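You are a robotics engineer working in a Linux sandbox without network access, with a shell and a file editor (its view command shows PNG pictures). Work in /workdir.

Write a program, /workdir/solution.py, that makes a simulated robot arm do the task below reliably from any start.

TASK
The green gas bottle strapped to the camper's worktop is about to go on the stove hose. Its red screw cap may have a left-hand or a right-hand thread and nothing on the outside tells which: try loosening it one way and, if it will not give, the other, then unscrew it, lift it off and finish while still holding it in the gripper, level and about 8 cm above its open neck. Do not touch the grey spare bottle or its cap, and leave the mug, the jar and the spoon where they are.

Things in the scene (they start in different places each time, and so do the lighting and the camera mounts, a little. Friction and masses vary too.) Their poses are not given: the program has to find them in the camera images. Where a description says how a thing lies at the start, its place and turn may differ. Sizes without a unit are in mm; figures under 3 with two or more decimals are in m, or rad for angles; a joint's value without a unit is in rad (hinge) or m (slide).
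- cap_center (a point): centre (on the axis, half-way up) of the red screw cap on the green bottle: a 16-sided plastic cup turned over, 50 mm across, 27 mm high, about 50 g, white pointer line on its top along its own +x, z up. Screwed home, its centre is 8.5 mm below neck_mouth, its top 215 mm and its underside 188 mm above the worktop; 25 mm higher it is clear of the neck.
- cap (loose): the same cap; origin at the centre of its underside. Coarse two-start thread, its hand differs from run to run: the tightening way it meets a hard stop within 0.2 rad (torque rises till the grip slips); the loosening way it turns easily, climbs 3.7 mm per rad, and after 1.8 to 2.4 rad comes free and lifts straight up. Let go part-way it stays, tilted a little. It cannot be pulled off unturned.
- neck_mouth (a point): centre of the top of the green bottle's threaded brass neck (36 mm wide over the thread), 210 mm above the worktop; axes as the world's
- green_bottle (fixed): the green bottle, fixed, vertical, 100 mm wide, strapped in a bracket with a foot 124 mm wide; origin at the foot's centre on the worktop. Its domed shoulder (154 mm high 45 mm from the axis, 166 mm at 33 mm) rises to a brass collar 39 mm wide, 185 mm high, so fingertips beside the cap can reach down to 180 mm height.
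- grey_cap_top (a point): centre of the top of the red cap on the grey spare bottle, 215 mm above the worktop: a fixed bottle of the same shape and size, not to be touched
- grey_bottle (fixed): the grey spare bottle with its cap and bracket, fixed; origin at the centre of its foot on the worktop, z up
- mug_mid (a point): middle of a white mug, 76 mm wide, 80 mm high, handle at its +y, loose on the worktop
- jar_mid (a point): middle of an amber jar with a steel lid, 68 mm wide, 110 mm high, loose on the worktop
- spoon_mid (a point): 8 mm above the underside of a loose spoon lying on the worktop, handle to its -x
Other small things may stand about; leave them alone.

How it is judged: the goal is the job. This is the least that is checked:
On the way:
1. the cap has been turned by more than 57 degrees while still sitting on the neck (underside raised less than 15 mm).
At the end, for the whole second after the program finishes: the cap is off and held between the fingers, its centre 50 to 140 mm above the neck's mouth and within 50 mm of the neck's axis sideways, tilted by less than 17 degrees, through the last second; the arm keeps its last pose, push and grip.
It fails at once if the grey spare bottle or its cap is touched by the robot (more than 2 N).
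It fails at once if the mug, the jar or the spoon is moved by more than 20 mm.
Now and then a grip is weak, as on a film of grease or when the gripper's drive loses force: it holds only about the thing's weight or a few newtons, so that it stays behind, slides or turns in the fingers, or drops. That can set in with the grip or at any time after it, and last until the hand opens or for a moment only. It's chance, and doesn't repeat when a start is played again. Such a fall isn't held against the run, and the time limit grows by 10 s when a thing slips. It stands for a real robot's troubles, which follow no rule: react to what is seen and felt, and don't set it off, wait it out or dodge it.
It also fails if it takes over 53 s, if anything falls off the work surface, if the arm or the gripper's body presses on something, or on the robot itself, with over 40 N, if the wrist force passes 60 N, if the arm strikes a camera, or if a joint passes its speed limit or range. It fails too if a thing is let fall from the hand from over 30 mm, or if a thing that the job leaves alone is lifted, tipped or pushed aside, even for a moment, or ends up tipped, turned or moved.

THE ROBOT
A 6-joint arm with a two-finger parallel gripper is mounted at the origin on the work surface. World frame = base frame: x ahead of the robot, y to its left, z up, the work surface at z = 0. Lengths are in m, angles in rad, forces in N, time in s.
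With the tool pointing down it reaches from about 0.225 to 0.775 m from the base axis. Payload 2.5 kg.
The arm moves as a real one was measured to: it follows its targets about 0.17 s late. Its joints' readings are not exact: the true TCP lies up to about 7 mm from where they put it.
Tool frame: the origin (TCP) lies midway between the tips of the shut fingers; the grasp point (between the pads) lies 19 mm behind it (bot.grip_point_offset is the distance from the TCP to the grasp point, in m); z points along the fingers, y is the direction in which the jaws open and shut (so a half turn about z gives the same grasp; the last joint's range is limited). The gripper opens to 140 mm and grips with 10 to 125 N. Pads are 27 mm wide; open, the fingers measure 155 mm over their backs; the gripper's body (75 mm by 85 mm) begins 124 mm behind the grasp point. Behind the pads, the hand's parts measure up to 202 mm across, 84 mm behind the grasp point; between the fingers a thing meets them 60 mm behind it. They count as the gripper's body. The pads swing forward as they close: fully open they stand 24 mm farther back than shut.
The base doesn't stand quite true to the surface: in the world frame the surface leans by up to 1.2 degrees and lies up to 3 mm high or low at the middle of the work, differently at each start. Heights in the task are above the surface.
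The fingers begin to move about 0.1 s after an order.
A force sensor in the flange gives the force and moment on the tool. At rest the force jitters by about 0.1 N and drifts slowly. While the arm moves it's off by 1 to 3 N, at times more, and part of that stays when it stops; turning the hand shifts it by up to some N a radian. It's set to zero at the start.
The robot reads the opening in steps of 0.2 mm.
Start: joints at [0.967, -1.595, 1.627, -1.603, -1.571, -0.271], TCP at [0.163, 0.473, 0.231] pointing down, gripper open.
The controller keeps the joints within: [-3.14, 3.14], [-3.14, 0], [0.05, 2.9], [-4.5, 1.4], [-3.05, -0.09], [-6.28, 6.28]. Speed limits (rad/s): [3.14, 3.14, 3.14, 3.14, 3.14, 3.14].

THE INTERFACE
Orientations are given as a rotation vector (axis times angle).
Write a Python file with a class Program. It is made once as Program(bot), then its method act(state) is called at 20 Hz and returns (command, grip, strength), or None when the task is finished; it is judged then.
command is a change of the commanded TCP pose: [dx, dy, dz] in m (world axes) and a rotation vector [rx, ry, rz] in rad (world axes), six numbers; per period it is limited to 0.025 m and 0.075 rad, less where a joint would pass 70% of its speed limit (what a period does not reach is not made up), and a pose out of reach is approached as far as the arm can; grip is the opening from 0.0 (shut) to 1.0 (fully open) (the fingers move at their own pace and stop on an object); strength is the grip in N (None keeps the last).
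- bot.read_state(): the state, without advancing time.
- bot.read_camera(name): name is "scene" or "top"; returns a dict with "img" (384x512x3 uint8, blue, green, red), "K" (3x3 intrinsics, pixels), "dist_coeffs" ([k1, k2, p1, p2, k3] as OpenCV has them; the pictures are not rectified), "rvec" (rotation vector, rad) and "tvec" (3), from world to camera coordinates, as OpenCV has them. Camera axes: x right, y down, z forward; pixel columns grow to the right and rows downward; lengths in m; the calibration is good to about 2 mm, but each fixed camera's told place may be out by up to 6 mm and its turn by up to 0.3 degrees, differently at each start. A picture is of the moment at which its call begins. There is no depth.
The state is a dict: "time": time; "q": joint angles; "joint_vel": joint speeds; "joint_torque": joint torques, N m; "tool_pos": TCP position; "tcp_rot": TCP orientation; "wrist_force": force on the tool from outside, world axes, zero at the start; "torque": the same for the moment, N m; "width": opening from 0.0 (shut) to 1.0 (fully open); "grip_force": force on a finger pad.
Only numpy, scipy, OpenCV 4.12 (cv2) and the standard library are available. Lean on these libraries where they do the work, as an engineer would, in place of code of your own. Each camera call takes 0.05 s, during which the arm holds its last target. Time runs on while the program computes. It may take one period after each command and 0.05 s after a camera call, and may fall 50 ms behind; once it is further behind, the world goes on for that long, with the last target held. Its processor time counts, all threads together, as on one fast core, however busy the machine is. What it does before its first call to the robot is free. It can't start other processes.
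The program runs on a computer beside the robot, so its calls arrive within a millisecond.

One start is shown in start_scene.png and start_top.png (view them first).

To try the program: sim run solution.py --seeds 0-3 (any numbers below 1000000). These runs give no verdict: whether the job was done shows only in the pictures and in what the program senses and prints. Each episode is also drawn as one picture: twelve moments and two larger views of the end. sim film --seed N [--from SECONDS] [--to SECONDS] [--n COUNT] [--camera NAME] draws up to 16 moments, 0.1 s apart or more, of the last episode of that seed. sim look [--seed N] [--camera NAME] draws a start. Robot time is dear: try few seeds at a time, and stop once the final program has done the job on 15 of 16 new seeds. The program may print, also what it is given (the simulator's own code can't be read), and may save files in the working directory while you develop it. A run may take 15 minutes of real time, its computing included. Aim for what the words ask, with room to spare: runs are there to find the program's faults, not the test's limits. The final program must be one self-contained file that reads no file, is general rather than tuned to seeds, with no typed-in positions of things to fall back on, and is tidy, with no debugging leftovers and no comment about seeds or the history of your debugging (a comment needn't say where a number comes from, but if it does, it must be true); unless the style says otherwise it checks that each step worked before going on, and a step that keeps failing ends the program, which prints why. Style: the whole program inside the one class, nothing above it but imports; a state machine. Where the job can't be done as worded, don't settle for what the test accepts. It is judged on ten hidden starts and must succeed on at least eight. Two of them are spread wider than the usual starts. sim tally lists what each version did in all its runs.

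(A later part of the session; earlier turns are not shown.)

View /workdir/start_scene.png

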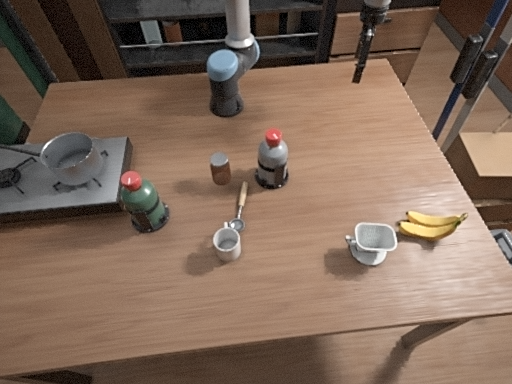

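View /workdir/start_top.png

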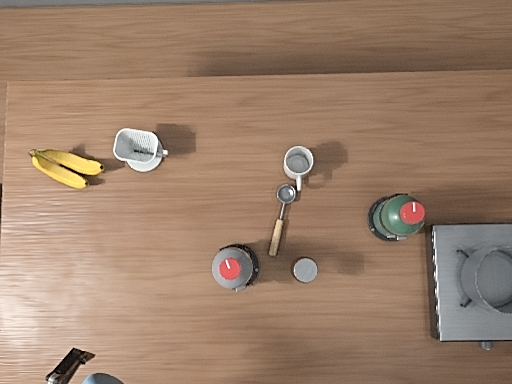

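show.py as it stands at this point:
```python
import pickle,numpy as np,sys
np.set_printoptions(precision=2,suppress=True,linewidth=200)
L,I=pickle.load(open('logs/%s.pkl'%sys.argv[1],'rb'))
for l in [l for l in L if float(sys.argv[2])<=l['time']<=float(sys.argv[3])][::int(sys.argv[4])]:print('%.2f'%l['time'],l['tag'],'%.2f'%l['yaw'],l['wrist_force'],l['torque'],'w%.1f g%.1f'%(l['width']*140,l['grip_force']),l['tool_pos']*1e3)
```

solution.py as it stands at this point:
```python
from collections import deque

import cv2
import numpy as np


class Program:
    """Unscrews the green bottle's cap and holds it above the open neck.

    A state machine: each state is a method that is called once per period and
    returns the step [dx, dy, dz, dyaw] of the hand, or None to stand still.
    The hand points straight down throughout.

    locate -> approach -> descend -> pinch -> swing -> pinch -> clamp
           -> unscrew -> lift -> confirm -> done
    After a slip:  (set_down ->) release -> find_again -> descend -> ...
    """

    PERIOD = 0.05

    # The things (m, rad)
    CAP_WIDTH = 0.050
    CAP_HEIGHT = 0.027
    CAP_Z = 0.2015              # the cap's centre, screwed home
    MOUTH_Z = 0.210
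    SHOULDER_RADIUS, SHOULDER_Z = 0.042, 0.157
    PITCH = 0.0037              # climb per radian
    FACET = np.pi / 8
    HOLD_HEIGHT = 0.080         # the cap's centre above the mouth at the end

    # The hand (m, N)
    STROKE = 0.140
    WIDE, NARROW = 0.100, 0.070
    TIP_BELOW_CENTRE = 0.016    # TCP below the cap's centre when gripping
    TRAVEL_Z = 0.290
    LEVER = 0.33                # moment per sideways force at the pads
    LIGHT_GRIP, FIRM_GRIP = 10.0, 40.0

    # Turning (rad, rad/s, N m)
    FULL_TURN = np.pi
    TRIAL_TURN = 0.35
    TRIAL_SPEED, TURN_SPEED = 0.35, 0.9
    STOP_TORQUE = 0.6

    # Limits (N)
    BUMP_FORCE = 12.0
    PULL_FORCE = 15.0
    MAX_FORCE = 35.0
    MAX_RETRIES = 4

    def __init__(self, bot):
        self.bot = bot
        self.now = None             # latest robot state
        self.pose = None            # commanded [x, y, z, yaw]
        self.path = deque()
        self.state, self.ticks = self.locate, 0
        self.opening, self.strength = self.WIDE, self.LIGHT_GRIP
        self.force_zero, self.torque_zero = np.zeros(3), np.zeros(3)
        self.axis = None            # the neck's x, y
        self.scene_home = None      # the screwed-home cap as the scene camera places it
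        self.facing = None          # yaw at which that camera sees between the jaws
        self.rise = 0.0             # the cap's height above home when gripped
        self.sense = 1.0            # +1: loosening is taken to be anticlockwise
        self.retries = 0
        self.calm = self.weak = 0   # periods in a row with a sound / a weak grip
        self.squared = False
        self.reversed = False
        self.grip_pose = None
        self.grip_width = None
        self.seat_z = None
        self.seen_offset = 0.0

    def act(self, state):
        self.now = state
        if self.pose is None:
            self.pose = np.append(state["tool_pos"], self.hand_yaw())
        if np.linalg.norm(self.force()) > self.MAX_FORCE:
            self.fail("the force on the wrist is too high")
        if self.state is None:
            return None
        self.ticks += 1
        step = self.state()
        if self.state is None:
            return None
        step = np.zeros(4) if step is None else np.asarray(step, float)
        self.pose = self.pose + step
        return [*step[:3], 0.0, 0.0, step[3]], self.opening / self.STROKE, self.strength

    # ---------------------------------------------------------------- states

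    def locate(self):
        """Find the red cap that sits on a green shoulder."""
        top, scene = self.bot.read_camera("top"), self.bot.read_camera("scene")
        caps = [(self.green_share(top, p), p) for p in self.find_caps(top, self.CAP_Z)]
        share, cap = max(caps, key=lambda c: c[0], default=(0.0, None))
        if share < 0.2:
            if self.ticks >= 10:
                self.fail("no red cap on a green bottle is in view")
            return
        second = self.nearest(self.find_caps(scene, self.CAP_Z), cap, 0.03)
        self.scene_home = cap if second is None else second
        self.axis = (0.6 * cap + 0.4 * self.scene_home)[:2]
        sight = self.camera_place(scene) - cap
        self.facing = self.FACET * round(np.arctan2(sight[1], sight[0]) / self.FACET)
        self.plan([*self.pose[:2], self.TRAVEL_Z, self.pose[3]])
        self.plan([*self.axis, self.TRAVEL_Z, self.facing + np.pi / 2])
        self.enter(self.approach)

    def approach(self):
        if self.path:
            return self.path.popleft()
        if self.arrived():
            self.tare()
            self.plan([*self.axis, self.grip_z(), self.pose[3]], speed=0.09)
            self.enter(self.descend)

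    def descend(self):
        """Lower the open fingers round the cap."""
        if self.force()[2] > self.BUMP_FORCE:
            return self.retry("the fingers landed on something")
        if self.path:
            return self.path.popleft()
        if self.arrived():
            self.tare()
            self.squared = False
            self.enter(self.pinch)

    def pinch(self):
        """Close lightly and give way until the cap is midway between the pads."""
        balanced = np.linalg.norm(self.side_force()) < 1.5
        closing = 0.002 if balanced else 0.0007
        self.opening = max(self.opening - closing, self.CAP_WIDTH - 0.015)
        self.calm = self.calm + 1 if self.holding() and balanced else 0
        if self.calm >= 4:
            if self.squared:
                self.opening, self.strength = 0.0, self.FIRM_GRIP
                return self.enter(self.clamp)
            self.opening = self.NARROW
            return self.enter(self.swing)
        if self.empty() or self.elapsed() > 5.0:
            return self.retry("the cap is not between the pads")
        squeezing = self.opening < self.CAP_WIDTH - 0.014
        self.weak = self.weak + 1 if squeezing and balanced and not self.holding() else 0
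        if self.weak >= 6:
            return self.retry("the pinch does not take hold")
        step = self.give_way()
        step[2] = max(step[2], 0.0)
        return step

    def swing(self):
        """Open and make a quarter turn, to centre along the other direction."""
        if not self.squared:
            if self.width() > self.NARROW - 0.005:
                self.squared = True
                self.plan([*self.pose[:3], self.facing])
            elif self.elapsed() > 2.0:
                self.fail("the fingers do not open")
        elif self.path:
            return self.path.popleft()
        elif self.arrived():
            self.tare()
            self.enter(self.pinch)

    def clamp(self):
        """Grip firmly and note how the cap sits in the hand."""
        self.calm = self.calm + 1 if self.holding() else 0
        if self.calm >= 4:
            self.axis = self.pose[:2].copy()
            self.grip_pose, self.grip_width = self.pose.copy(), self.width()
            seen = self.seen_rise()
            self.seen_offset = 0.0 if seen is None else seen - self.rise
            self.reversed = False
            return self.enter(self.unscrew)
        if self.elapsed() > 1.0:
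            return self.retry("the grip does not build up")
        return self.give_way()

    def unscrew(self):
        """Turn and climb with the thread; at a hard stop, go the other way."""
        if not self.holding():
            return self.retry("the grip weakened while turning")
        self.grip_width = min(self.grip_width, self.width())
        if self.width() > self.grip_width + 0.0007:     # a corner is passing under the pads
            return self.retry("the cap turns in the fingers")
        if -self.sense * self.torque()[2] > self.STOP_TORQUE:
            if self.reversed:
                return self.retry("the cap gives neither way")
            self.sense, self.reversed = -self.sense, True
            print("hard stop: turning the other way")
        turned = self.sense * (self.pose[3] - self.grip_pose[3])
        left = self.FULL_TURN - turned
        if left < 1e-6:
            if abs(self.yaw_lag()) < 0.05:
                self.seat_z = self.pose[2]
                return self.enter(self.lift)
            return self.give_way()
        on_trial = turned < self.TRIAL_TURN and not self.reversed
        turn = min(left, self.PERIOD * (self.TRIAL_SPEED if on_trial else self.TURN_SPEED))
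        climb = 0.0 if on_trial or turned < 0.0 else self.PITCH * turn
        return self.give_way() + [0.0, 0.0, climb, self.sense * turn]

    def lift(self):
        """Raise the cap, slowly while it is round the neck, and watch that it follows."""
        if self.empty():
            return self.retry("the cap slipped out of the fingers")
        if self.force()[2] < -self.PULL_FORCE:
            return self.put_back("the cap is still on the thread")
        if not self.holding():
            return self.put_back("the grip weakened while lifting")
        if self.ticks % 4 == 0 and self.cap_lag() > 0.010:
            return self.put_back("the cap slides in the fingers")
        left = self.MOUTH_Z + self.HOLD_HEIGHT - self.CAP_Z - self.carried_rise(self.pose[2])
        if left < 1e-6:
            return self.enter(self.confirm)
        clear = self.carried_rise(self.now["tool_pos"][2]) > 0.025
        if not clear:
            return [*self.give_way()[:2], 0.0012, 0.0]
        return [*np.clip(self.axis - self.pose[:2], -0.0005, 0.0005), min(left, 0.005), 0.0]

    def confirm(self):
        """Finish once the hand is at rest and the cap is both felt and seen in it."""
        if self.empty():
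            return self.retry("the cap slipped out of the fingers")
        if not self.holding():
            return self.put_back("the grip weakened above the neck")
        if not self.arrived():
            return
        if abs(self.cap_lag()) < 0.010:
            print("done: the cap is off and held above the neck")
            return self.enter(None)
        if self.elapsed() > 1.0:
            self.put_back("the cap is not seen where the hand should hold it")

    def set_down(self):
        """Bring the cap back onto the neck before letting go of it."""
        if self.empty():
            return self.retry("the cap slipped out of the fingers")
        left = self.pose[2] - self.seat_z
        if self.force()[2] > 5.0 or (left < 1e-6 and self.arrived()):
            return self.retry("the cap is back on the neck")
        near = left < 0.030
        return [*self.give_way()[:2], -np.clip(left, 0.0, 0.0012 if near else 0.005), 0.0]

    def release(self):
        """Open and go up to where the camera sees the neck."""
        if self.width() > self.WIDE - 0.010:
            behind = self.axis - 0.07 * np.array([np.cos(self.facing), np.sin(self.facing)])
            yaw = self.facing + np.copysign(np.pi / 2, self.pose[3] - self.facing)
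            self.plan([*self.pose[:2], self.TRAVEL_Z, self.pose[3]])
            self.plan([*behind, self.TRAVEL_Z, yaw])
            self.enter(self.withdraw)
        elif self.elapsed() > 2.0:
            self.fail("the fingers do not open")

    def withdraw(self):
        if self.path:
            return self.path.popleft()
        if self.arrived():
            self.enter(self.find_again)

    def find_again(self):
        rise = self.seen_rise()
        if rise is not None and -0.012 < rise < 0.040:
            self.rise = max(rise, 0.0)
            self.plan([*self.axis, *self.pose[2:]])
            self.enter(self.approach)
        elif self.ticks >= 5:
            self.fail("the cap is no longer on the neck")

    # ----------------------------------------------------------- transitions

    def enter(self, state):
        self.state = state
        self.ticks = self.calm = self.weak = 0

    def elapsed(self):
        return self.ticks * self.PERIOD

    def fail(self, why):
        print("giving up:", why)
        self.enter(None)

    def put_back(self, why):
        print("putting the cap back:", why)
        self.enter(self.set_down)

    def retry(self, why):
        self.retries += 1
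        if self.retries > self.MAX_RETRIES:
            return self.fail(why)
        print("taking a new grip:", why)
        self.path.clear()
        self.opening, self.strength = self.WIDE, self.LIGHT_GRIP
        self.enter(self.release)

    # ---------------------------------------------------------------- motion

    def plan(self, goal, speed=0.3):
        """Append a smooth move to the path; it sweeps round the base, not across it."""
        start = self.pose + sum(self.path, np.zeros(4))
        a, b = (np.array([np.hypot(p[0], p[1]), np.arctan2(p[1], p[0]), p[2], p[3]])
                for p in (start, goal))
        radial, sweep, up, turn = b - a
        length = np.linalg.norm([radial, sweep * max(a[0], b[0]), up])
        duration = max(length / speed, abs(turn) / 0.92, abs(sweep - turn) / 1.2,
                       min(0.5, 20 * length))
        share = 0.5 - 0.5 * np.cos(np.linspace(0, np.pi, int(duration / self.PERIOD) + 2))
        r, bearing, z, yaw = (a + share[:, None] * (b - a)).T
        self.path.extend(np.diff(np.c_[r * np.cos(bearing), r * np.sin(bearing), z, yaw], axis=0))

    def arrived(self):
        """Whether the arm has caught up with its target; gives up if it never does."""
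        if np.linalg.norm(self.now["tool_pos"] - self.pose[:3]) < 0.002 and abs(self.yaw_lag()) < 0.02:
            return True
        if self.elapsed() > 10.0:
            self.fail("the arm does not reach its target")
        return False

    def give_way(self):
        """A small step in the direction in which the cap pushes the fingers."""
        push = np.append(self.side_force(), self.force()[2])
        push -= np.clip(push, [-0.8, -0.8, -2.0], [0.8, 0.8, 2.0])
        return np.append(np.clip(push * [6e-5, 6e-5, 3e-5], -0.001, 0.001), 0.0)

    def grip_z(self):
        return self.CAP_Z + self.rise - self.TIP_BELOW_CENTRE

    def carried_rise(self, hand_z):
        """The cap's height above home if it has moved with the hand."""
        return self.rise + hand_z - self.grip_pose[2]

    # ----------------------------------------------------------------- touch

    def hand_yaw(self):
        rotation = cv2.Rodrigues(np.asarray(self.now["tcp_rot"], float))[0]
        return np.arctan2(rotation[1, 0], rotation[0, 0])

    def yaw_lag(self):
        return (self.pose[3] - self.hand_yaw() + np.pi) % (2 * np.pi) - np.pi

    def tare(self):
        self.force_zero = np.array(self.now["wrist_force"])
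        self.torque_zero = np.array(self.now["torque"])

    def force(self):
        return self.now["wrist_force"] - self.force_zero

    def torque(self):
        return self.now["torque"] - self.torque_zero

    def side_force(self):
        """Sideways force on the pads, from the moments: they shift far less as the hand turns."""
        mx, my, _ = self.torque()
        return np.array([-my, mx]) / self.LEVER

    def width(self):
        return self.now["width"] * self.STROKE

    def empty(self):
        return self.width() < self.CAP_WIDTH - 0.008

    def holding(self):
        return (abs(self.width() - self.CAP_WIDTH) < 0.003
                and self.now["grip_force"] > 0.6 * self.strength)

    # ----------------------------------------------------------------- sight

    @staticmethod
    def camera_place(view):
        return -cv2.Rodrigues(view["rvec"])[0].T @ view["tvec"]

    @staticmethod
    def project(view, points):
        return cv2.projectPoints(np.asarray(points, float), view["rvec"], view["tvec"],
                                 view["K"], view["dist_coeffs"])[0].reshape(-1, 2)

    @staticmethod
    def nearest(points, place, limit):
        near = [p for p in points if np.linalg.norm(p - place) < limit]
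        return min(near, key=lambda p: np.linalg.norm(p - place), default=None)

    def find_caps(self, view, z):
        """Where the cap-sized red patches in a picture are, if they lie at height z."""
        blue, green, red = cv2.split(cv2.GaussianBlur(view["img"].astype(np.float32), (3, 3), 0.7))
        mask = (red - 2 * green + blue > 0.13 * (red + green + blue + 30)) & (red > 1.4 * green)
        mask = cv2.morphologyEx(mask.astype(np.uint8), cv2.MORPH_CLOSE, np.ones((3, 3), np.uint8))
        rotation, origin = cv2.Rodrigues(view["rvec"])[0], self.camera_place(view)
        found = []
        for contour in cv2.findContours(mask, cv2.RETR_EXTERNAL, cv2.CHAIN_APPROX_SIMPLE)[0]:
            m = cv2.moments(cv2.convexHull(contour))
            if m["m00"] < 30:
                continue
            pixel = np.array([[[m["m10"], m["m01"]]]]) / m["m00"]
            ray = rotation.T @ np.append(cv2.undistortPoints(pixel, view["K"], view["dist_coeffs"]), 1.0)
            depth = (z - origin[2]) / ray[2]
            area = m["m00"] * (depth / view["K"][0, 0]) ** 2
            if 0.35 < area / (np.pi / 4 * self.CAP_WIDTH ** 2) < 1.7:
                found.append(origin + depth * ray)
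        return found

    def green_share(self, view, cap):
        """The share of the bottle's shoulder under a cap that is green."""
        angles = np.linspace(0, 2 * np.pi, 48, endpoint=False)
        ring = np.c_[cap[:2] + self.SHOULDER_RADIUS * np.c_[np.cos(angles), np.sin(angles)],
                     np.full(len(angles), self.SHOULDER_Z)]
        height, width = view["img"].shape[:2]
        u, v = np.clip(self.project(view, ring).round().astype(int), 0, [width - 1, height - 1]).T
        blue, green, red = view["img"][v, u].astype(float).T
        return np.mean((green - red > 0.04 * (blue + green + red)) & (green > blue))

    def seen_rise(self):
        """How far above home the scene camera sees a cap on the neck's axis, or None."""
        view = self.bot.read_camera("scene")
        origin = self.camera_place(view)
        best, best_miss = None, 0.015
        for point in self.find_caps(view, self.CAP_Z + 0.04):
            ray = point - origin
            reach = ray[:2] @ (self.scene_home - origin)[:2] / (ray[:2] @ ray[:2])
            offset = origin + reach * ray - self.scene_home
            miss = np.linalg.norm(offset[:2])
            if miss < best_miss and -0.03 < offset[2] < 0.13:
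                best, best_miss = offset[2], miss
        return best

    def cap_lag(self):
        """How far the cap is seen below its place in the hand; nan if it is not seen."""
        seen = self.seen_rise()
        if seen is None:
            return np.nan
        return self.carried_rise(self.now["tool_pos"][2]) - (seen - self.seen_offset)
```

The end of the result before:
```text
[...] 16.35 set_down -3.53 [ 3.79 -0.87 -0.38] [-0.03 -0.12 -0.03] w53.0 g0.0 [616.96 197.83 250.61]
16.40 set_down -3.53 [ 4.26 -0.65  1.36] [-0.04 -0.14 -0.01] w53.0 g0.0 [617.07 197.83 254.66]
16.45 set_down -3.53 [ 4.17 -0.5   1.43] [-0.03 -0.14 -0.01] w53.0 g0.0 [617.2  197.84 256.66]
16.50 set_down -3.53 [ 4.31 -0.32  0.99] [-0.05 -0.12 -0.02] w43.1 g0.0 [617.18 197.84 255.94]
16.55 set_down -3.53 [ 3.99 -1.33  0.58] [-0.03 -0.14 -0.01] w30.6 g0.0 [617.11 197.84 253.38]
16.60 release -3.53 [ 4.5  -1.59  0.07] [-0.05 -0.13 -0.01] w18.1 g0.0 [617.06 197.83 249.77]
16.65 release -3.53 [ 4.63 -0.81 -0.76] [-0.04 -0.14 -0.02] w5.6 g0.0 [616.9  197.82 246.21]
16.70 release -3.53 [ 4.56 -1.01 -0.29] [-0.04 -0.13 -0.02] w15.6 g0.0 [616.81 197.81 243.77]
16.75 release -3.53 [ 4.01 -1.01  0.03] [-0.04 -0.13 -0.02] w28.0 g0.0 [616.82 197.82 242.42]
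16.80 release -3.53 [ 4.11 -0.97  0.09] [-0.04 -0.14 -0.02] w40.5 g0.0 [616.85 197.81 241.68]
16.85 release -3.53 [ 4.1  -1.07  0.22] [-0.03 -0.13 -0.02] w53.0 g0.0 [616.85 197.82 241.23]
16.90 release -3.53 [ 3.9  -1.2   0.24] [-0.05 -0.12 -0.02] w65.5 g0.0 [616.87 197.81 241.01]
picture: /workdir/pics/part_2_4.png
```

```bash
cd /workdir; python3 - <<'E'
s=open('solution.py').read()
def rep(a,b):
    global s
    assert s.count(a)==1,a
    s=s.replace(a,b)
rep("""        return (abs(self.width() - self.CAP_WIDTH) < 0.003
""","""        \"\"\"Whether the pads press on something of the cap's width (wider if it is tilted).\"\"\"
        return (-0.004 < self.width() - self.CAP_WIDTH < 0.008
""")
rep("""        if not self.arrived():
            return
        if abs""","""        if self.width() > self.CAP_WIDTH + 0.003:
            return self.put_back("the cap is askew between the pads")
        if not self.arrived():
            return
        if abs""")
open('solution.py','w').write(s)
E
cat > drop.txt <<'E'
    dropped=False
    def inject(s,st,r):
        n=s.state.__name__
        if s.retries==0 and not s.dropped:
            if s.key==484707 and n=='lift' and s.carried_rise(st['tool_pos'][2])>.04: s.dropped=st['time'];print('INJECT drop')
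            if s.key==396594 and n=='unscrew' and abs(s.pose[3]-s.grip_pose[3])>1.3: s.retry('INJECT part-way')
            if s.key==673746 and n=='confirm': s.put_back('INJECT put back')
            if s.key==883739 and n=='lift' and s.carried_rise(st['tool_pos'][2])>.06: s.put_back('INJECT put back')
        if s.dropped and st['time']-s.dropped<.2: return r[0],.053/.14,r[2]
        return r
E
cat solution.py wrap.txt drop.txt > dev_drop.py; sim run dev_drop.py --seeds 1-4
```

```text
seed 1: ran (39.4 s)
  peaks (forces smoothed over 0.04 s; joint_speed as a share of its limit): {'wrist_N': 15.21, 'joint_speed': 0.47}
  printed:
    log 396594 axis [ 0.494 -0.219]
    taking a new grip: the grip does not build up
       10.95 clamp->release rise 0.0
       11.25 release->withdraw rise 0.0
       13.70 withdraw->find_again rise 0.0
       13.75 find_again->approach rise 0.3
       14.60 approach->descend rise 0.3
       15.95 descend->pinch rise 0.3
       17.55 pinch->swing rise 0.3
       19.65 swing->pinch rise 0.3
    taking a new grip: the pinch does not take hold
       21.05 pinch->release rise 0.3
       21.35 release->withdraw rise 0.3
       23.80 withdraw->find_again rise 0.3
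       23.85 find_again->approach rise 0.9
       24.70 approach->descend rise 0.9
       26.05 descend->pinch rise 0.9
       27.65 pinch->swing rise 0.9
       29.75 swing->pinch rise 0.9
       30.95 pinch->clamp rise 0.9
       31.15 clamp->unscrew rise 0.9
    hard stop: turning the other way
       36.25 unscrew->lift rise 0.9
       37.90 lift->confirm rise 0.9
    done: the cap is off and held above the neck
       38.05 confirm->end rise 0.9
    t 38.0 shift [ 1. -3.] sense -1.0 Mz -0.60 1.43 w 48.4 48.4 end 48.4 off -1.4 lags [0.1, 0.7, 0.2, 0.8, 1.5, 2.2, 3.0]
seed 2: ran (41.7 s)
  peaks (forces smoothed over 0.04 s; joint_speed as a share of its limit): {'wrist_N': 12.9, 'joint_speed': 0.44}
  printed:
    log 883739 axis [0.497 0.254]
    taking a new grip: the grip does not build up
       9.55 clamp->release rise 0.0
       9.85 release->withdraw rise 0.0
       12.30 withdraw->find_again rise 0.0
       12.35 find_again->approach rise 0.2
       13.20 approach->descend rise 0.2
       14.55 descend->pinch rise 0.2
       16.50 pinch->swing rise 0.2
       18.60 swing->pinch rise 0.2
       19.45 pinch->clamp rise 0.2
       19.65 clamp->unscrew rise 0.2
    hard stop: turning the other way
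       24.65 unscrew->lift rise 0.2
    putting the cap back: the grip weakened while lifting
       24.75 lift->set_down rise 0.2
    taking a new grip: the cap is back on the neck
       24.85 set_down->release rise 0.2
       25.15 release->withdraw rise 0.2
       27.60 withdraw->find_again rise 0.2
       27.65 find_again->approach rise 11.5
       28.50 approach->descend rise 11.5
       29.75 descend->pinch rise 11.5
       31.30 pinch->swing rise 11.5
       33.40 swing->pinch rise 11.5
       34.40 pinch->clamp rise 11.5
       34.60 clamp->unscrew rise 11.5
       39.00 unscrew->lift rise 11.5
       40.15 lift->confirm rise 11.5
    done: the cap is off and held above the neck
       40.35 confirm->end rise 11.5
    t 40.4 shift [2.7 1.8] sense -1.0 Mz -0.36 1.03 w 48.4 48.6 end 48.4 off 0.4 lags [-2.4, -2.6, -1.4, -3.1, -2.0]
seed 3: ran (38.8 s)
  peaks (forces smoothed over 0.04 s; joint_speed as a share of its limit): {'wrist_N': 4.94, 'joint_speed': 0.49}
  printed:
    log 484707 axis [ 0.504 -0.281]
    taking a new grip: the grip weakened while turning
       11.30 unscrew->release rise 0.0
       11.60 release->withdraw rise 0.0
       13.65 withdraw->find_again rise 0.0
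       13.70 find_again->approach rise 0.0
       14.55 approach->descend rise 0.0
       15.90 descend->pinch rise 0.0
       17.50 pinch->swing rise 0.0
       19.60 swing->pinch rise 0.0
       20.45 pinch->clamp rise 0.0
       20.65 clamp->unscrew rise 0.0
    taking a new grip: the grip weakened while turning
       22.10 unscrew->release rise 0.0
       22.40 release->withdraw rise 0.0
       24.20 withdraw->find_again rise 0.0
       24.25 find_again->approach rise 0.0
       25.10 approach->descend rise 0.0
       26.45 descend->pinch rise 0.0
       28.00 pinch->swing rise 0.0
       30.10 swing->pinch rise 0.0
       30.95 pinch->clamp rise 0.0
       31.15 clamp->unscrew rise 0.0
       35.55 unscrew->lift rise 0.0
       37.25 lift->confirm rise 0.0
    done: the cap is off and held above the neck
       37.45 confirm->end rise 0.0
    t 37.5 shift [-0.   0.1] sense 1.0 Mz -0.04 0.08 w 48.2 49.8 end 48.4 off -3.7 lags [1.7, 0.7, 2.4, 0.7, 2.7, 2.4, 3.2, 2.9]
seed 4: ran (23.8 s)
  peaks (forces smoothed over 0.04 s; joint_speed as a share of its limit): {'wrist_N': 16.6, 'joint_speed': 0.44}
  printed:
    log 673746 axis [0.61  0.198]
    taking a new grip: the pinch does not take hold
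       6.70 pinch->release rise 0.0
       7.00 release->withdraw rise 0.0
       8.35 withdraw->find_again rise 0.0
       8.40 find_again->approach rise 1.2
       9.25 approach->descend rise 1.2
       10.60 descend->pinch rise 1.2
       12.55 pinch->swing rise 1.2
       14.65 swing->pinch rise 1.2
       15.75 pinch->clamp rise 1.2
       15.95 clamp->unscrew rise 1.2
    hard stop: turning the other way
       20.65 unscrew->lift rise 1.2
       22.30 lift->confirm rise 1.2
    done: the cap is off and held above the neck
       22.45 confirm->end rise 1.2
    t 22.4 shift [6.6 0.1] sense -1.0 Mz -0.34 0.95 w 48.6 48.6 end 48.6 off -2.7 lags [-2.1, -1.4, -2.4, -3.6, -0.3, -3.2, -2.0]
seed 1 drawn, picture: /workdir/pics/film_28_1.png
seed 2 drawn, picture: /workdir/pics/film_28_2.png
seed 3 drawn, picture: /workdir/pics/film_28_3.png
seed 4 drawn, picture: /workdir/pics/film_28_4.png
4 run
```

```bash
cd /workdir; python3 show.py 396594 9.3 11 2; echo;python3 show.py 396594 20.2 21.1 2; echo; python3 show.py 883739 8.1 9.6 2; echo;python3 show.py 883739 24.4 25 1; echo; python3 show.py 484707 10.9 11.4 1;echo; python3 show.py 484707 21.7 22.2 1; echo; python3 show.py 673746 5.7 6.8 2
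```

```text
9.30 pinch 0.39 [-3.19 -0.91  0.62] [-0.16  0.04 -0.01] w58.1 g0.1 [ 493.82 -218.94  185.52]
9.40 pinch 0.39 [-0.99 -6.57 -0.37] [-1.92 -0.69  0.  ] w54.2 g3.1 [ 494.07 -219.64  185.84]
9.50 pinch 0.39 [  1.9  -11.88  -0.49] [-3.7  -1.58  0.02] w51.6 g6.2 [ 494.34 -220.55  186.09]
9.60 pinch 0.39 [ 0.97 -9.97  2.14] [-3.14 -1.27  0.01] w50.3 g9.8 [ 494.57 -221.12  186.17]
9.70 pinch 0.39 [-3.13 -3.45  6.37] [-1.02 -0.   -0.01] w50.3 g9.9 [ 494.69 -221.4   186.14]
9.80 pinch 0.39 [-4.74  0.35  7.43] [0.25 0.4  0.  ] w50.3 g10.0 [ 494.84 -221.67  186.14]
9.90 pinch 0.39 [-3.41 -0.44  0.68] [0.05 0.05 0.  ] w49.6 g12.2 [ 494.8  -221.83  185.85]
10.00 clamp 0.39 [-3.32 -0.44 -0.51] [-0.02  0.03 -0.  ] w49.4 g15.1 [ 494.78 -221.95  185.91]
10.10 clamp 0.39 [-3.58 -0.39 -0.78] [-0.03  0.02 -0.01] w49.4 g15.1 [ 494.79 -222.    185.94]
10.20 clamp 0.39 [-3.16 -0.76 -0.4 ] [-0.04  0.03  0.  ] w49.4 g15.1 [ 494.78 -222.    185.94]
10.30 clamp 0.39 [-3.44 -0.52 -0.54] [-0.04  0.03  0.  ] w49.4 g15.1 [ 494.78 -222.02  185.94]
10.40 clamp 0.39 [-3.22 -0.23 -0.57] [-0.04  0.02 -0.01] w49.4 g15.0 [ 494.77 -222.02  185.95]
10.50 clamp 0.39 [-3.51 -0.63 -0.51] [-0.03  0.03  0.01] w49.4 g15.0 [ 494.78 -222.01  185.96]
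10.60 clamp 0.39 [-3.19 -0.76 -0.52] [-0.04  0.03 -0.  ] w49.4 g15.0 [ 494.77 -222.    185.95]
10.70 clamp 0.39 [-3.26 -0.56 -0.36] [-0.03  0.02 -0.  ] w49.4 g15.0 [ 494.78 -222.01  185.95]
10.80 clamp 0.39 [-3.46 -0.66 -0.55] [-0.03  0.02 -0.01] w49.4 g15.0 [ 494.78 -222.01  185.95]
10.90 clamp 0.39 [-3.22 -0.63 -0.42] [-0.03  0.02 -0.01] w49.4 g15.0 [ 494.78 -222.01  185.95]
11.00 release 0.39 [-3.36 -0.84 -0.67] [-0.03  0.02 -0.  ] w49.4 g15.0 [ 494.78 -222.02  185.95]

20.20 pinch 0.39 [-2.09 -4.28  0.52] [-1.21 -0.34 -0.01] w54.2 g1.9 [ 493.92 -219.34  186.02]
20.30 pinch 0.39 [  2.42 -13.74  -1.21] [-4.22 -1.8   0.02] w50.3 g7.1 [ 494.38 -220.67  186.48]
20.40 pinch 0.39 [  0.94 -11.37   1.57] [-3.43 -1.33  0.02] w49.6 g10.0 [ 494.51 -221.06  186.54]
20.50 pinch 0.39 [-2.77 -4.17  5.36] [-1.21 -0.03 -0.01] w49.6 g10.2 [ 494.61 -221.32  186.46]
20.60 pinch 0.39 [-3.3  -0.71  0.79] [-0.12 -0.03 -0.02] w49.6 g10.2 [ 494.71 -221.54  186.19]
20.70 pinch 0.39 [-3.06 -0.51  0.45] [ 0.01  0.02 -0.  ] w49.9 g3.6 [ 494.73 -221.78  186.04]
20.80 pinch 0.39 [-3.14 -0.83 -0.21] [ 0.    0.02 -0.01] w49.9 g3.4 [ 494.76 -221.93  186.07]
20.90 pinch 0.39 [-3.06 -1.05 -0.15] [-0.    0.01 -0.01] w49.9 g3.4 [ 494.75 -221.97  186.06]
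21.00 pinch 0.39 [-3.3  -0.82 -0.02] [-0.01  0.02 -0.01] w49.9 g3.4 [ 494.76 -221.99  186.07]
21.10 release 0.39 [-3.3  -0.81 -0.09] [-0.01  0.02 -0.  ] w49.9 g3.4 [ 494.75 -222.01  186.09]

8.10 pinch -0.39 [-2.04 -0.9   0.31] [-0.01 -0.03 -0.02] w60.0 g0.0 [499.16 253.18 186.03]
8.20 pinch -0.39 [-1.92 -0.57  0.23] [-0.01 -0.02 -0.02] w56.1 g0.0 [499.14 253.21 186.03]
8.30 pinch -0.39 [-2.06 -0.37  0.31] [ 0.04 -0.05 -0.03] w52.0 g0.1 [499.15 253.22 186.05]
8.40 pinch -0.39 [-2.26 -0.81  1.24] [-0.03  0.04 -0.02] w50.3 g10.0 [499.19 253.22 186.14]
8.50 pinch -0.39 [-2.23 -0.73  1.13] [-0.03  0.05 -0.02] w50.3 g10.0 [499.19 253.22 186.15]
8.60 clamp -0.39 [-2.07 -0.93  2.43] [-0.01 -0.06 -0.02] w48.9 g39.3 [499.3  253.24 186.28]
8.70 clamp -0.39 [-2.11 -0.8   0.06] [ 0.01 -0.02 -0.03] w49.9 g1.8 [499.15 253.2  186.1 ]
8.80 clamp -0.39 [-2.3  -0.69  0.04] [ 0.01 -0.   -0.02] w49.9 g3.7 [499.15 253.21 186.1 ]
8.90 clamp -0.39 [-2.01 -0.63 -0.23] [ 0.   -0.02 -0.02] w49.9 g3.9 [499.16 253.21 186.11]
9.00 clamp -0.39 [-1.98 -0.71 -0.01] [-0.01 -0.03 -0.02] w49.9 g3.9 [499.15 253.22 186.11]
9.10 clamp -0.39 [-2.04 -0.7  -0.  ] [ 0.01 -0.03 -0.01] w49.9 g3.9 [499.14 253.22 186.09]
9.20 clamp -0.39 [-2.28 -0.59  0.17] [ 0.01 -0.02 -0.02] w49.9 g3.9 [499.15 253.21 186.1 ]
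9.30 clamp -0.39 [-2.18 -0.79 -0.08] [ 0.01 -0.02 -0.02] w49.9 g3.9 [499.15 253.21 186.1 ]
9.40 clamp -0.39 [-2.11 -0.66  0.12] [ 0.   -0.01 -0.02] w49.9 g3.9 [499.16 253.22 186.11]
9.50 clamp -0.39 [-1.81 -0.46 -0.03] [ 0.   -0.02 -0.02] w49.9 g3.9 [499.14 253.22 186.1 ]
9.60 release -0.39 [-2.16 -0.84  0.42] [ 0.    0.02 -0.01] w49.6 g12.0 [499.17 253.22 186.15]

24.40 unscrew -3.50 [0.28 2.4  0.14] [ 0.25 -0.46  0.03] w48.6 g39.7 [499.08 253.53 197.59]
24.45 unscrew -3.53 [0.48 2.57 0.3 ] [ 0.25 -0.44  0.02] w48.6 g39.7 [499.1  253.53 197.74]
24.50 unscrew -3.53 [0.5  2.14 0.55] [ 0.23 -0.42  0.02] w48.6 g39.7 [499.11 253.55 197.87]
24.55 unscrew -3.53 [0.99 2.48 0.65] [ 0.25 -0.42  0.02] w48.6 g39.7 [499.14 253.55 198.06]
24.60 unscrew -3.53 [0.5  2.57 0.75] [ 0.22 -0.37  0.02] w48.6 g39.7 [499.17 253.56 198.19]
24.65 unscrew -3.53 [-0.14  1.68  0.36] [ 0.09 -0.12  0.02] w48.6 g39.9 [499.15 253.53 198.26]
24.70 lift -3.53 [-0.11  1.51 -0.85] [-0.03 -0.11  0.02] w48.9 g29.7 [499.12 253.55 198.28]
24.75 lift -3.53 [-0.89  1.82 -0.83] [ 0.01 -0.03  0.03] w49.6 g9.6 [499.07 253.49 198.23]
24.80 set_down -3.53 [-0.53  1.91 -1.14] [-0.02 -0.03  0.02] w49.8 g8.3 [498.99 253.46 198.36]
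24.85 set_down -3.53 [-0.8   1.65 -0.73] [-0.02 -0.02  0.01] w49.8 g8.0 [499.03 253.45 198.71]
24.90 release -3.53 [-0.61  1.74 -0.42] [-0.02 -0.02  0.02] w49.8 g8.0 [499.11 253.47 198.83]
24.95 release -3.53 [-0.22  1.95 -0.48] [-0.03 -0.01  0.01] w49.8 g8.0 [499.08 253.45 198.64]
25.00 release -3.53 [-0.58  2.07  0.09] [-0.03 -0.01  0.01] w59.7 g0.0 [499.07 253.46 198.48]

10.90 unscrew 0.60 [-0.19 -1.2   1.1 ] [-0.06  0.12 -0.02] w49.4 g24.4 [ 504.06 -281.05  185.74]
10.95 unscrew 0.62 [-0.11 -0.4   0.86] [-0.03  0.11 -0.01] w49.4 g24.4 [ 504.06 -281.05  185.73]
11.00 unscrew 0.64 [ 0.61 -0.79  1.18] [ 0.    0.09 -0.03] w49.4 g24.4 [ 504.05 -281.01  185.71]
11.05 unscrew 0.66 [ 0.18 -0.77  1.59] [-0.06  0.03 -0.01] w49.4 g24.3 [ 504.07 -281.03  185.72]
11.10 unscrew 0.67 [ 0.48 -0.89  1.72] [-0.06  0.03 -0.02] w49.4 g24.4 [ 504.09 -281.05  185.75]
11.15 unscrew 0.69 [ 0.53 -1.24  1.9 ] [-0.07  0.01 -0.02] w49.4 g24.4 [ 504.11 -281.06  185.76]
11.20 unscrew 0.71 [ 0.34 -0.38  2.01] [-0.05  0.02 -0.02] w49.4 g24.3 [ 504.12 -281.07  185.8 ]
11.25 unscrew 0.73 [-0.26 -0.28  1.41] [ 0.    0.04 -0.02] w49.4 g24.2 [ 504.11 -281.05  185.78]
11.30 unscrew 0.73 [ 0.09 -0.96 -0.25] [-0.05  0.02  0.07] w49.2 g15.6 [ 504.09 -281.01  185.74]
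11.35 release 0.73 [ 0.11 -0.32  1.42] [-0.04  0.04 -0.02] w49.2 g15.9 [ 504.08 -281.02  185.7 ]
11.40 release 0.73 [ 0.27 -0.48  1.63] [-0.02  0.05 -0.02] w49.2 g16.0 [ 504.1  -281.05  185.75]

21.70 unscrew 0.74 [-0.1   0.42  4.31] [ 0.26  0.28 -0.04] w48.2 g40.2 [ 504.11 -280.95  186.49]
21.75 unscrew 0.76 [-0.72  0.52  4.23] [ 0.26  0.27 -0.03] w48.2 g40.2 [ 504.12 -280.93  186.55]
21.80 unscrew 0.81 [-0.33  0.05  3.84] [ 0.26  0.27 -0.03] w48.2 g40.2 [ 504.12 -280.94  186.6 ]
21.85 unscrew 0.85 [0.09 0.35 4.13] [ 0.25  0.28 -0.04] w48.2 g40.2 [ 504.12 -280.92  186.67]
21.90 unscrew 0.90 [-0.24  0.57  3.4 ] [ 0.26  0.3  -0.05] w48.2 g40.2 [ 504.11 -280.91  186.75]
21.95 unscrew 0.94 [-0.66  0.06  4.18] [ 0.21  0.28 -0.05] w48.2 g40.2 [ 504.09 -280.88  186.89]
22.00 unscrew 0.99 [ 0.59 -0.49  1.66] [-0.08  0.01 -0.02] w48.2 g40.7 [ 504.11 -280.93  187.06]
22.05 unscrew 1.03 [ 0.61 -0.33 -0.92] [-0.06 -0.01 -0.  ] w48.7 g30.2 [ 504.07 -280.9   187.16]
22.10 unscrew 1.03 [-0.07 -0.39 -0.15] [-0.01  0.02 -0.01] w49.8 g7.2 [ 504.03 -280.85  187.23]
22.15 release 1.03 [ 0.33 -0.74 -0.31] [-0.02  0.02 -0.  ] w49.8 g5.5 [ 504.02 -280.85  187.36]
22.20 release 1.03 [ 0.06 -0.06 -0.15] [-0.05 -0.    0.01] w49.8 g5.3 [ 504.03 -280.85  187.51]

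5.70 pinch 1.18 [ 9.91 -4.21  2.88] [-1.47 -3.2  -0.02] w55.4 g5.4 [613.24 196.33 186.34]
5.80 pinch 1.18 [ 6.5  -3.94  4.23] [-1.36 -2.18 -0.04] w54.0 g3.8 [614.07 196.03 186.39]
5.90 pinch 1.18 [ 4.71 -3.24  5.12] [-1.14 -1.61 -0.05] w52.5 g2.8 [614.87 195.74 186.46]
6.00 pinch 1.18 [ 4.44 -2.66  4.57] [-1.01 -1.47 -0.04] w51.1 g2.5 [615.55 195.46 186.56]
6.10 pinch 1.18 [ 1.9  -1.25  5.13] [-0.66 -0.7  -0.02] w50.3 g9.5 [615.85 195.34 186.7 ]
6.20 pinch 1.18 [ 0.49 -0.45  4.6 ] [-0.33 -0.16 -0.  ] w50.3 g9.5 [615.96 195.29 186.75]
6.30 pinch 1.18 [ 1.36 -0.46 -0.17] [-0.2  -0.44  0.02] w49.8 g4.7 [615.97 195.23 186.61]
6.40 pinch 1.18 [ 1.07 -0.41  0.16] [-0.12 -0.34  0.  ] w49.9 g1.9 [615.99 195.18 186.56]
6.50 pinch 1.18 [ 0.77 -0.   -0.28] [-0.13 -0.25  0.  ] w49.9 g1.7 [616.   195.18 186.61]
6.60 pinch 1.18 [0.77 0.03 0.05] [-0.12 -0.23  0.01] w49.9 g1.7 [616.01 195.17 186.64]
6.70 pinch 1.18 [ 0.62 -0.3  -0.1 ] [-0.11 -0.22 -0.01] w49.9 g1.7 [616.   195.16 186.61]
6.80 release 1.18 [ 0.64 -0.04  0.12] [-0.12 -0.22  0.  ] w49.9 g1.7 [616.01 195.18 186.63]
```

```bash
cd /workdir; python3 - <<'E'
s=open('solution.py').read()
def rep(a,b):
    global s
    assert s.count(a)==1,a
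    s=s.replace(a,b)
def between(a,b,new):
    global s
    i=s.index(a);j=s.index(b,i);s=s[:i]+new+s[j:]
rep("""    After a slip:  (set_down ->) release -> find_again -> descend -> ...
""","""    A slip on the neck:  reopen -> pinch -> clamp -> unscrew (carries on)
    A slip in the air:   set_down -> release -> withdraw -> find_again -> approach
""")
between("    # Limits (N)","    def act(",'''    # Limits (N, m, counts)
    BUMP_FORCE = 10.0
    PULL_FORCE = 15.0
    MAX_FORCE = 40.0
    MAX_SLIDE = 0.008
    MAX_REGRIPS = 5             # new grips on the spot, per approach
    MAX_RETRIES = 3             # new approaches

    def __init__(self, bot):
        self.bot = bot
        self.now = None             # latest robot state
        self.pose = None            # commanded [x, y, z, yaw]
        self.path = deque()         # steps still to be made
        self.state = self.locate
        self.ticks = 0              # periods spent in this state
        self.calm = 0               # periods in a row in which its goal was met
        self.opening, self.strength = self.WIDE, self.LIGHT_GRIP
        self.force_zero, self.torque_zero = np.zeros(3), np.zeros(3)
        self.axis = None            # the neck's x, y
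        self.scene_home = None      # the screwed-home cap as the scene camera places it
        self.facing = None          # yaw at which that camera sees between the jaws
        self.rise = 0.0             # the cap's height above home while it sits on the neck
        self.seat_z = None          # the hand's height that goes with self.rise
        self.squared = False        # the first of the two centring pinches is done
        self.sense = 1.0            # loosening is taken to be +1: anticlockwise, -1: clockwise
        self.reversed = False       # a hard stop has been met since the last approach
        self.trial_end = 0.0        # the turn is slow up to this angle
        self.grip_width = None
        self.regrips = self.retries = 0

''')
between("    def descend(","    def release(",'''    def descend(self):
        """Lower the open fingers round the cap."""
        if self.force()[2] > self.BUMP_FORCE:
            return self.retry("the fingers landed on something")
        if self.path:
            return self.path.popleft()
        if self.arrived():
            self.tare()
            self.seat_z = self.pose[2]
            self.squared = self.reversed = False
            self.regrips = 0
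            self.enter(self.pinch)

    def pinch(self):
        """Close lightly and give way until the cap is midway between the pads."""
        if self.empty() or self.elapsed() > 5.0:
            return self.retry("the cap is not between the pads")
        balanced = np.linalg.norm(self.side_force()) < 1.5
        stalled = self.on_cap() and self.width() - self.opening > 0.008
        self.calm = self.calm + 1 if stalled and balanced else 0
        if self.calm >= 4 and self.squared:
            self.opening, self.strength = 0.0, self.FIRM_GRIP
            return self.enter(self.clamp)
        if self.calm >= 4:
            self.opening = self.NARROW
            return self.enter(self.swing)
        self.opening = max(self.opening - (0.002 if balanced else 0.0007), self.CAP_WIDTH - 0.015)
        step = self.give_way()
        step[2] = max(step[2], 0.0)
        return step

    def swing(self):
        """Open and make a quarter turn, to centre along the other direction."""
        if not self.squared:
            if self.opened():
                self.squared = True
                self.plan([*self.pose[:3], self.facing])
        elif self.path:
            return self.path.popleft()
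        elif self.arrived():
            self.tare()
            self.enter(self.pinch)

    def clamp(self):
        """Grip firmly."""
        self.calm = self.calm + 1 if self.holding() else 0
        if self.calm >= 4:
            self.grip_width = self.width()
            self.trial_end = self.turned() + self.TRIAL_TURN
            return self.enter(self.unscrew)
        if self.elapsed() > 0.6:
            return self.regrip("the grip does not build up")
        return self.give_way()

    def unscrew(self):
        """Turn and climb with the thread; at a hard stop, go the other way."""
        if not self.holding():
            return self.regrip("the grip weakened while turning")
        self.grip_width = min(self.grip_width, self.width())
        if self.width() > self.grip_width + 0.0007:     # a corner is passing under the pads
            return self.regrip("the cap turns in the fingers")
        if -self.sense * self.torque()[2] > self.STOP_TORQUE:
            if self.reversed:
                return self.retry("the cap gives neither way")
            print("hard stop: turning the other way")
            self.sense, self.reversed = -self.sense, True
        turned = self.turned()
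        if turned < self.FULL_TURN - 1e-6:
            on_trial = turned < self.trial_end and not self.reversed
            speed = self.TRIAL_SPEED if on_trial else self.TURN_SPEED
            turn = min(self.FULL_TURN - turned, speed * self.PERIOD)
            climbing = turned > (0.0 if self.reversed else self.TRIAL_TURN)
            return self.give_way() + [0.0, 0.0, self.PITCH * turn * climbing, self.sense * turn]
        if not self.arrived():
            return self.give_way()
        seen = self.seen_rise()
        self.rise = self.carried_rise(self.pose[2]) if seen is None else seen
        self.axis, self.seat_z = self.pose[:2].copy(), self.pose[2]
        self.enter(self.lift)

    def lift(self):
        """Raise the cap, slowly while it is round the neck, and watch that it follows."""
        if self.force()[2] < -self.PULL_FORCE:
            return self.put_back("the cap is still on the thread")
        if not self.holding():
            return self.put_back("the grip weakened while lifting")
        if self.ticks % 4 == 0 and self.cap_lag() > self.MAX_SLIDE:
            return self.put_back("the cap slides in the fingers")
        left = self.MOUTH_Z + self.HOLD_HEIGHT - self.CAP_Z - self.carried_rise(self.pose[2])
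        if left < 1e-6:
            return self.enter(self.confirm)
        if self.carried_rise(self.now["tool_pos"][2]) < self.CLEAR_RISE:
            return [*self.give_way()[:2], 0.0012, 0.0]
        return [0.0, 0.0, min(left, 0.005), 0.0]

    def confirm(self):
        """Finish once the hand is at rest and the cap still sits well in it."""
        if not self.holding():
            return self.put_back("the grip weakened above the neck")
        if self.width() > self.CAP_WIDTH + 0.003:
            return self.put_back("the cap is askew between the pads")
        if self.cap_lag() > self.MAX_SLIDE:
            return self.put_back("the cap slides in the fingers")
        self.calm = self.calm + 1 if self.arrived() else 0
        if self.calm >= 2:
            print("done: the cap is off and held above the neck")
            self.enter(None)

    def reopen(self):
        """Let go of the cap on the neck, to grip it afresh on the spot."""
        if self.opened() and self.arrived():
            self.tare()
            self.enter(self.pinch)

    def set_down(self):
        """Bring the cap back onto the neck before letting go of it."""
        if self.empty():
            return self.retry("the cap slipped out of the fingers")
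        left = self.pose[2] - self.seat_z
        if left > self.CLEAR_RISE:
            return [0.0, 0.0, -0.004, 0.0]
        if self.force()[2] > self.BUMP_FORCE or (left < 1e-6 and self.arrived()):
            return self.retry("the cap had to be set down")
        return [*self.give_way()[:2], -np.clip(left, 0.0, 0.001), 0.0]

''')
rep("        if self.width() > self.WIDE - 0.010:\n","        if self.opened():\n")
rep("""            self.enter(self.withdraw)
        elif self.elapsed() > 2.0:
            self.fail("the fingers do not open")
""","            self.enter(self.withdraw)\n")
rep("self.state = state\n        self.ticks = self.calm = self.weak = 0","self.state, self.ticks, self.calm = state, 0, 0")
rep("    def retry(self, why):",'''    def regrip(self, why):
        self.regrips += 1
        if self.regrips > self.MAX_REGRIPS:
            return self.retry(why)
        print("gripping again:", why)
        self.opening, self.strength = self.NARROW, self.LIGHT_GRIP
        self.enter(self.reopen)

    def retry(self, why):''')
rep('"taking a new grip:"','"approaching again:"')
rep("hand_z - self.grip_pose[2]","hand_z - self.seat_z")
rep("    def grip_z(self):",'''    def turned(self):
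        """The hand's turn in the loosening direction."""
        return self.sense * (self.pose[3] - self.facing)

    def grip_z(self):''')
between("    def holding(self):","    # ----",'''    def opened(self):
        """Whether the fingers have opened as ordered; gives up if they never do."""
        if self.width() > self.opening - 0.005:
            return True
        if self.elapsed() > 2.0:
            self.fail("the fingers do not open")
        return False

    def on_cap(self):
        """Whether the opening fits the cap, which is wider when tilted."""
        return -0.004 < self.width() - self.CAP_WIDTH < 0.008

    def holding(self):
        return self.on_cap() and self.now["grip_force"] > 0.8 * self.FIRM_GRIP

''')
rep("- (seen - self.seen_offset)","- seen")
rep("    CAP_HEIGHT = 0.027\n","")
rep("    FACET =","    CLEAR_RISE = 0.025          # this far above home the cap is clear of the neck\n    FACET =")
rep("    def withdraw(self):\n","    def withdraw(self):\n        \"\"\"Move up and out of the scene camera's line of sight.\"\"\"\n")
rep('"""Open and go up to where the camera sees the neck."""','"""Open wide before moving away."""')
rep("    def find_again(self):\n","    def find_again(self):\n        \"\"\"See whether, and how high, the cap sits on the neck.\"\"\"\n")
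rep("    def approach(self):\n","    def approach(self):\n        \"\"\"Travel to above the cap.\"\"\"\n")
open('solution.py','w').write(s)
w=open('wrap.txt').read()
w=w.replace("'off %.1f'%(s.seen_offset*1e3)","'rise %.1f'%(s.rise*1e3)").replace("if new!=tag and s.retries:","if new!=tag and new in('reopen','set_down','release') or new=='approach'!=tag and s.retries:")
open('wrap.txt','w').write(w)
E
cat > drop.txt <<'E'
    dropped=False
    def inject(s,st,r):
        n=s.state.__name__
        if not s.dropped:
            if s.key==484707 and n=='lift' and s.carried_rise(st['tool_pos'][2])>.036: s.dropped=st['time'];print('INJECT drop')
            if s.key==396594 and n=='unscrew' and s.turned()>1.5: s.regrip('INJECT part-way');s.dropped=-1
            if s.key==673746 and n=='confirm': s.put_back('INJECT put back');s.dropped=-1
            if s.key==883739 and n=='unscrew' and s.turned()>2.7: s.regrip('INJECT late');s.dropped=-1
        if s.dropped and st['time']-s.dropped<.2: return r[0],.053/.14,r[2]
        return r
E
cat solution.py wrap.txt drop.txt > dev_drop.py; sim run dev_drop.py --seeds 1-4
```

```text
seed 1: ran (19.9 s)
  peaks (forces smoothed over 0.04 s; joint_speed as a share of its limit): {'wrist_N': 13.74, 'joint_speed': 0.44}
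  printed:
    log 396594 axis [ 0.494 -0.219]
    hard stop: turning the other way
    gripping again: INJECT part-way
    done: the cap is off and held above the neck
    t 18.6 shift [ 2. -3.] sense -1.0 Mz -0.48 1.17 w 48.7 48.9 end 48.9 rise 9.8 lags [-0.1, 0.3, -0.1, 1.0, 1.4, 2.0, 3.1, 3.6, 3.3, 3.7, 3.8]
seed 2: ran (18.55 s)
  peaks (forces smoothed over 0.04 s; joint_speed as a share of its limit): {'wrist_N': 11.62, 'joint_speed': 0.44}
  printed:
    log 883739 axis [0.497 0.254]
    hard stop: turning the other way
    gripping again: INJECT late
    done: the cap is off and held above the neck
    t 17.2 shift [1.9 1. ] sense -1.0 Mz -0.44 1.09 w 48.9 51.0 end 51.0 rise 10.5 lags [-0.1, -0.2, 0.9, 0.8, 1.6, 1.8, 1.6, 1.8, 1.3, 1.2, 1.4]
seed 3: ran (26.8 s)
  peaks (forces smoothed over 0.04 s; joint_speed as a share of its limit): {'wrist_N': 4.57, 'joint_speed': 0.44}
  printed:
    log 484707 axis [ 0.504 -0.281]
    gripping again: the grip does not build up
       10.85 clamp->reopen rise 0.0
    gripping again: the grip does not build up
       12.55 clamp->reopen rise 0.0
    gripping again: the grip does not build up
       14.30 clamp->reopen rise 0.0
    INJECT drop
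    putting the cap back: the grip weakened while lifting
       21.80 lift->set_down rise 6.3
    approaching again: the cap slipped out of the fingers
       22.05 set_down->release rise 6.3
    giving up: the cap is no longer on the neck
    t 25.4 shift [0.1 0.1] sense 1.0 Mz -0.05 0.01 w 48.2 48.2 end 100.0 rise 6.3 lags [-0.1, -0.3, 0.5, 0.3, 0.4, 0.5]
seed 4: ran (35.6 s)
  peaks (forces smoothed over 0.04 s; joint_speed as a share of its limit): {'wrist_N': 14.26, 'joint_speed': 0.44}
  printed:
    log 673746 axis [0.61  0.198]
    hard stop: turning the other way
    putting the cap back: INJECT put back
    approaching again: the cap had to be set down
       18.10 set_down->release rise 10.6
       20.90 find_again->approach rise 2.6
    done: the cap is off and held above the neck
    t 34.2 shift [7.7 0.1] sense -1.0 Mz -0.33 0.90 w 48.9 49.2 end 49.2 rise 20.1 lags [-0.7, -1.8, -1.5, -3.2, -0.9, -0.7, 0.9, -0.3, -0.5, 0.8, 2.6, 0.8, 1.5, 1.0, 1.3, 0.9]
seed 1 drawn, picture: /workdir/pics/film_32_1.png
seed 2 drawn, picture: /workdir/pics/film_32_2.png
seed 3 drawn, picture: /workdir/pics/film_32_3.png
seed 4 drawn, picture: /workdir/pics/film_32_4.png
4 run
```

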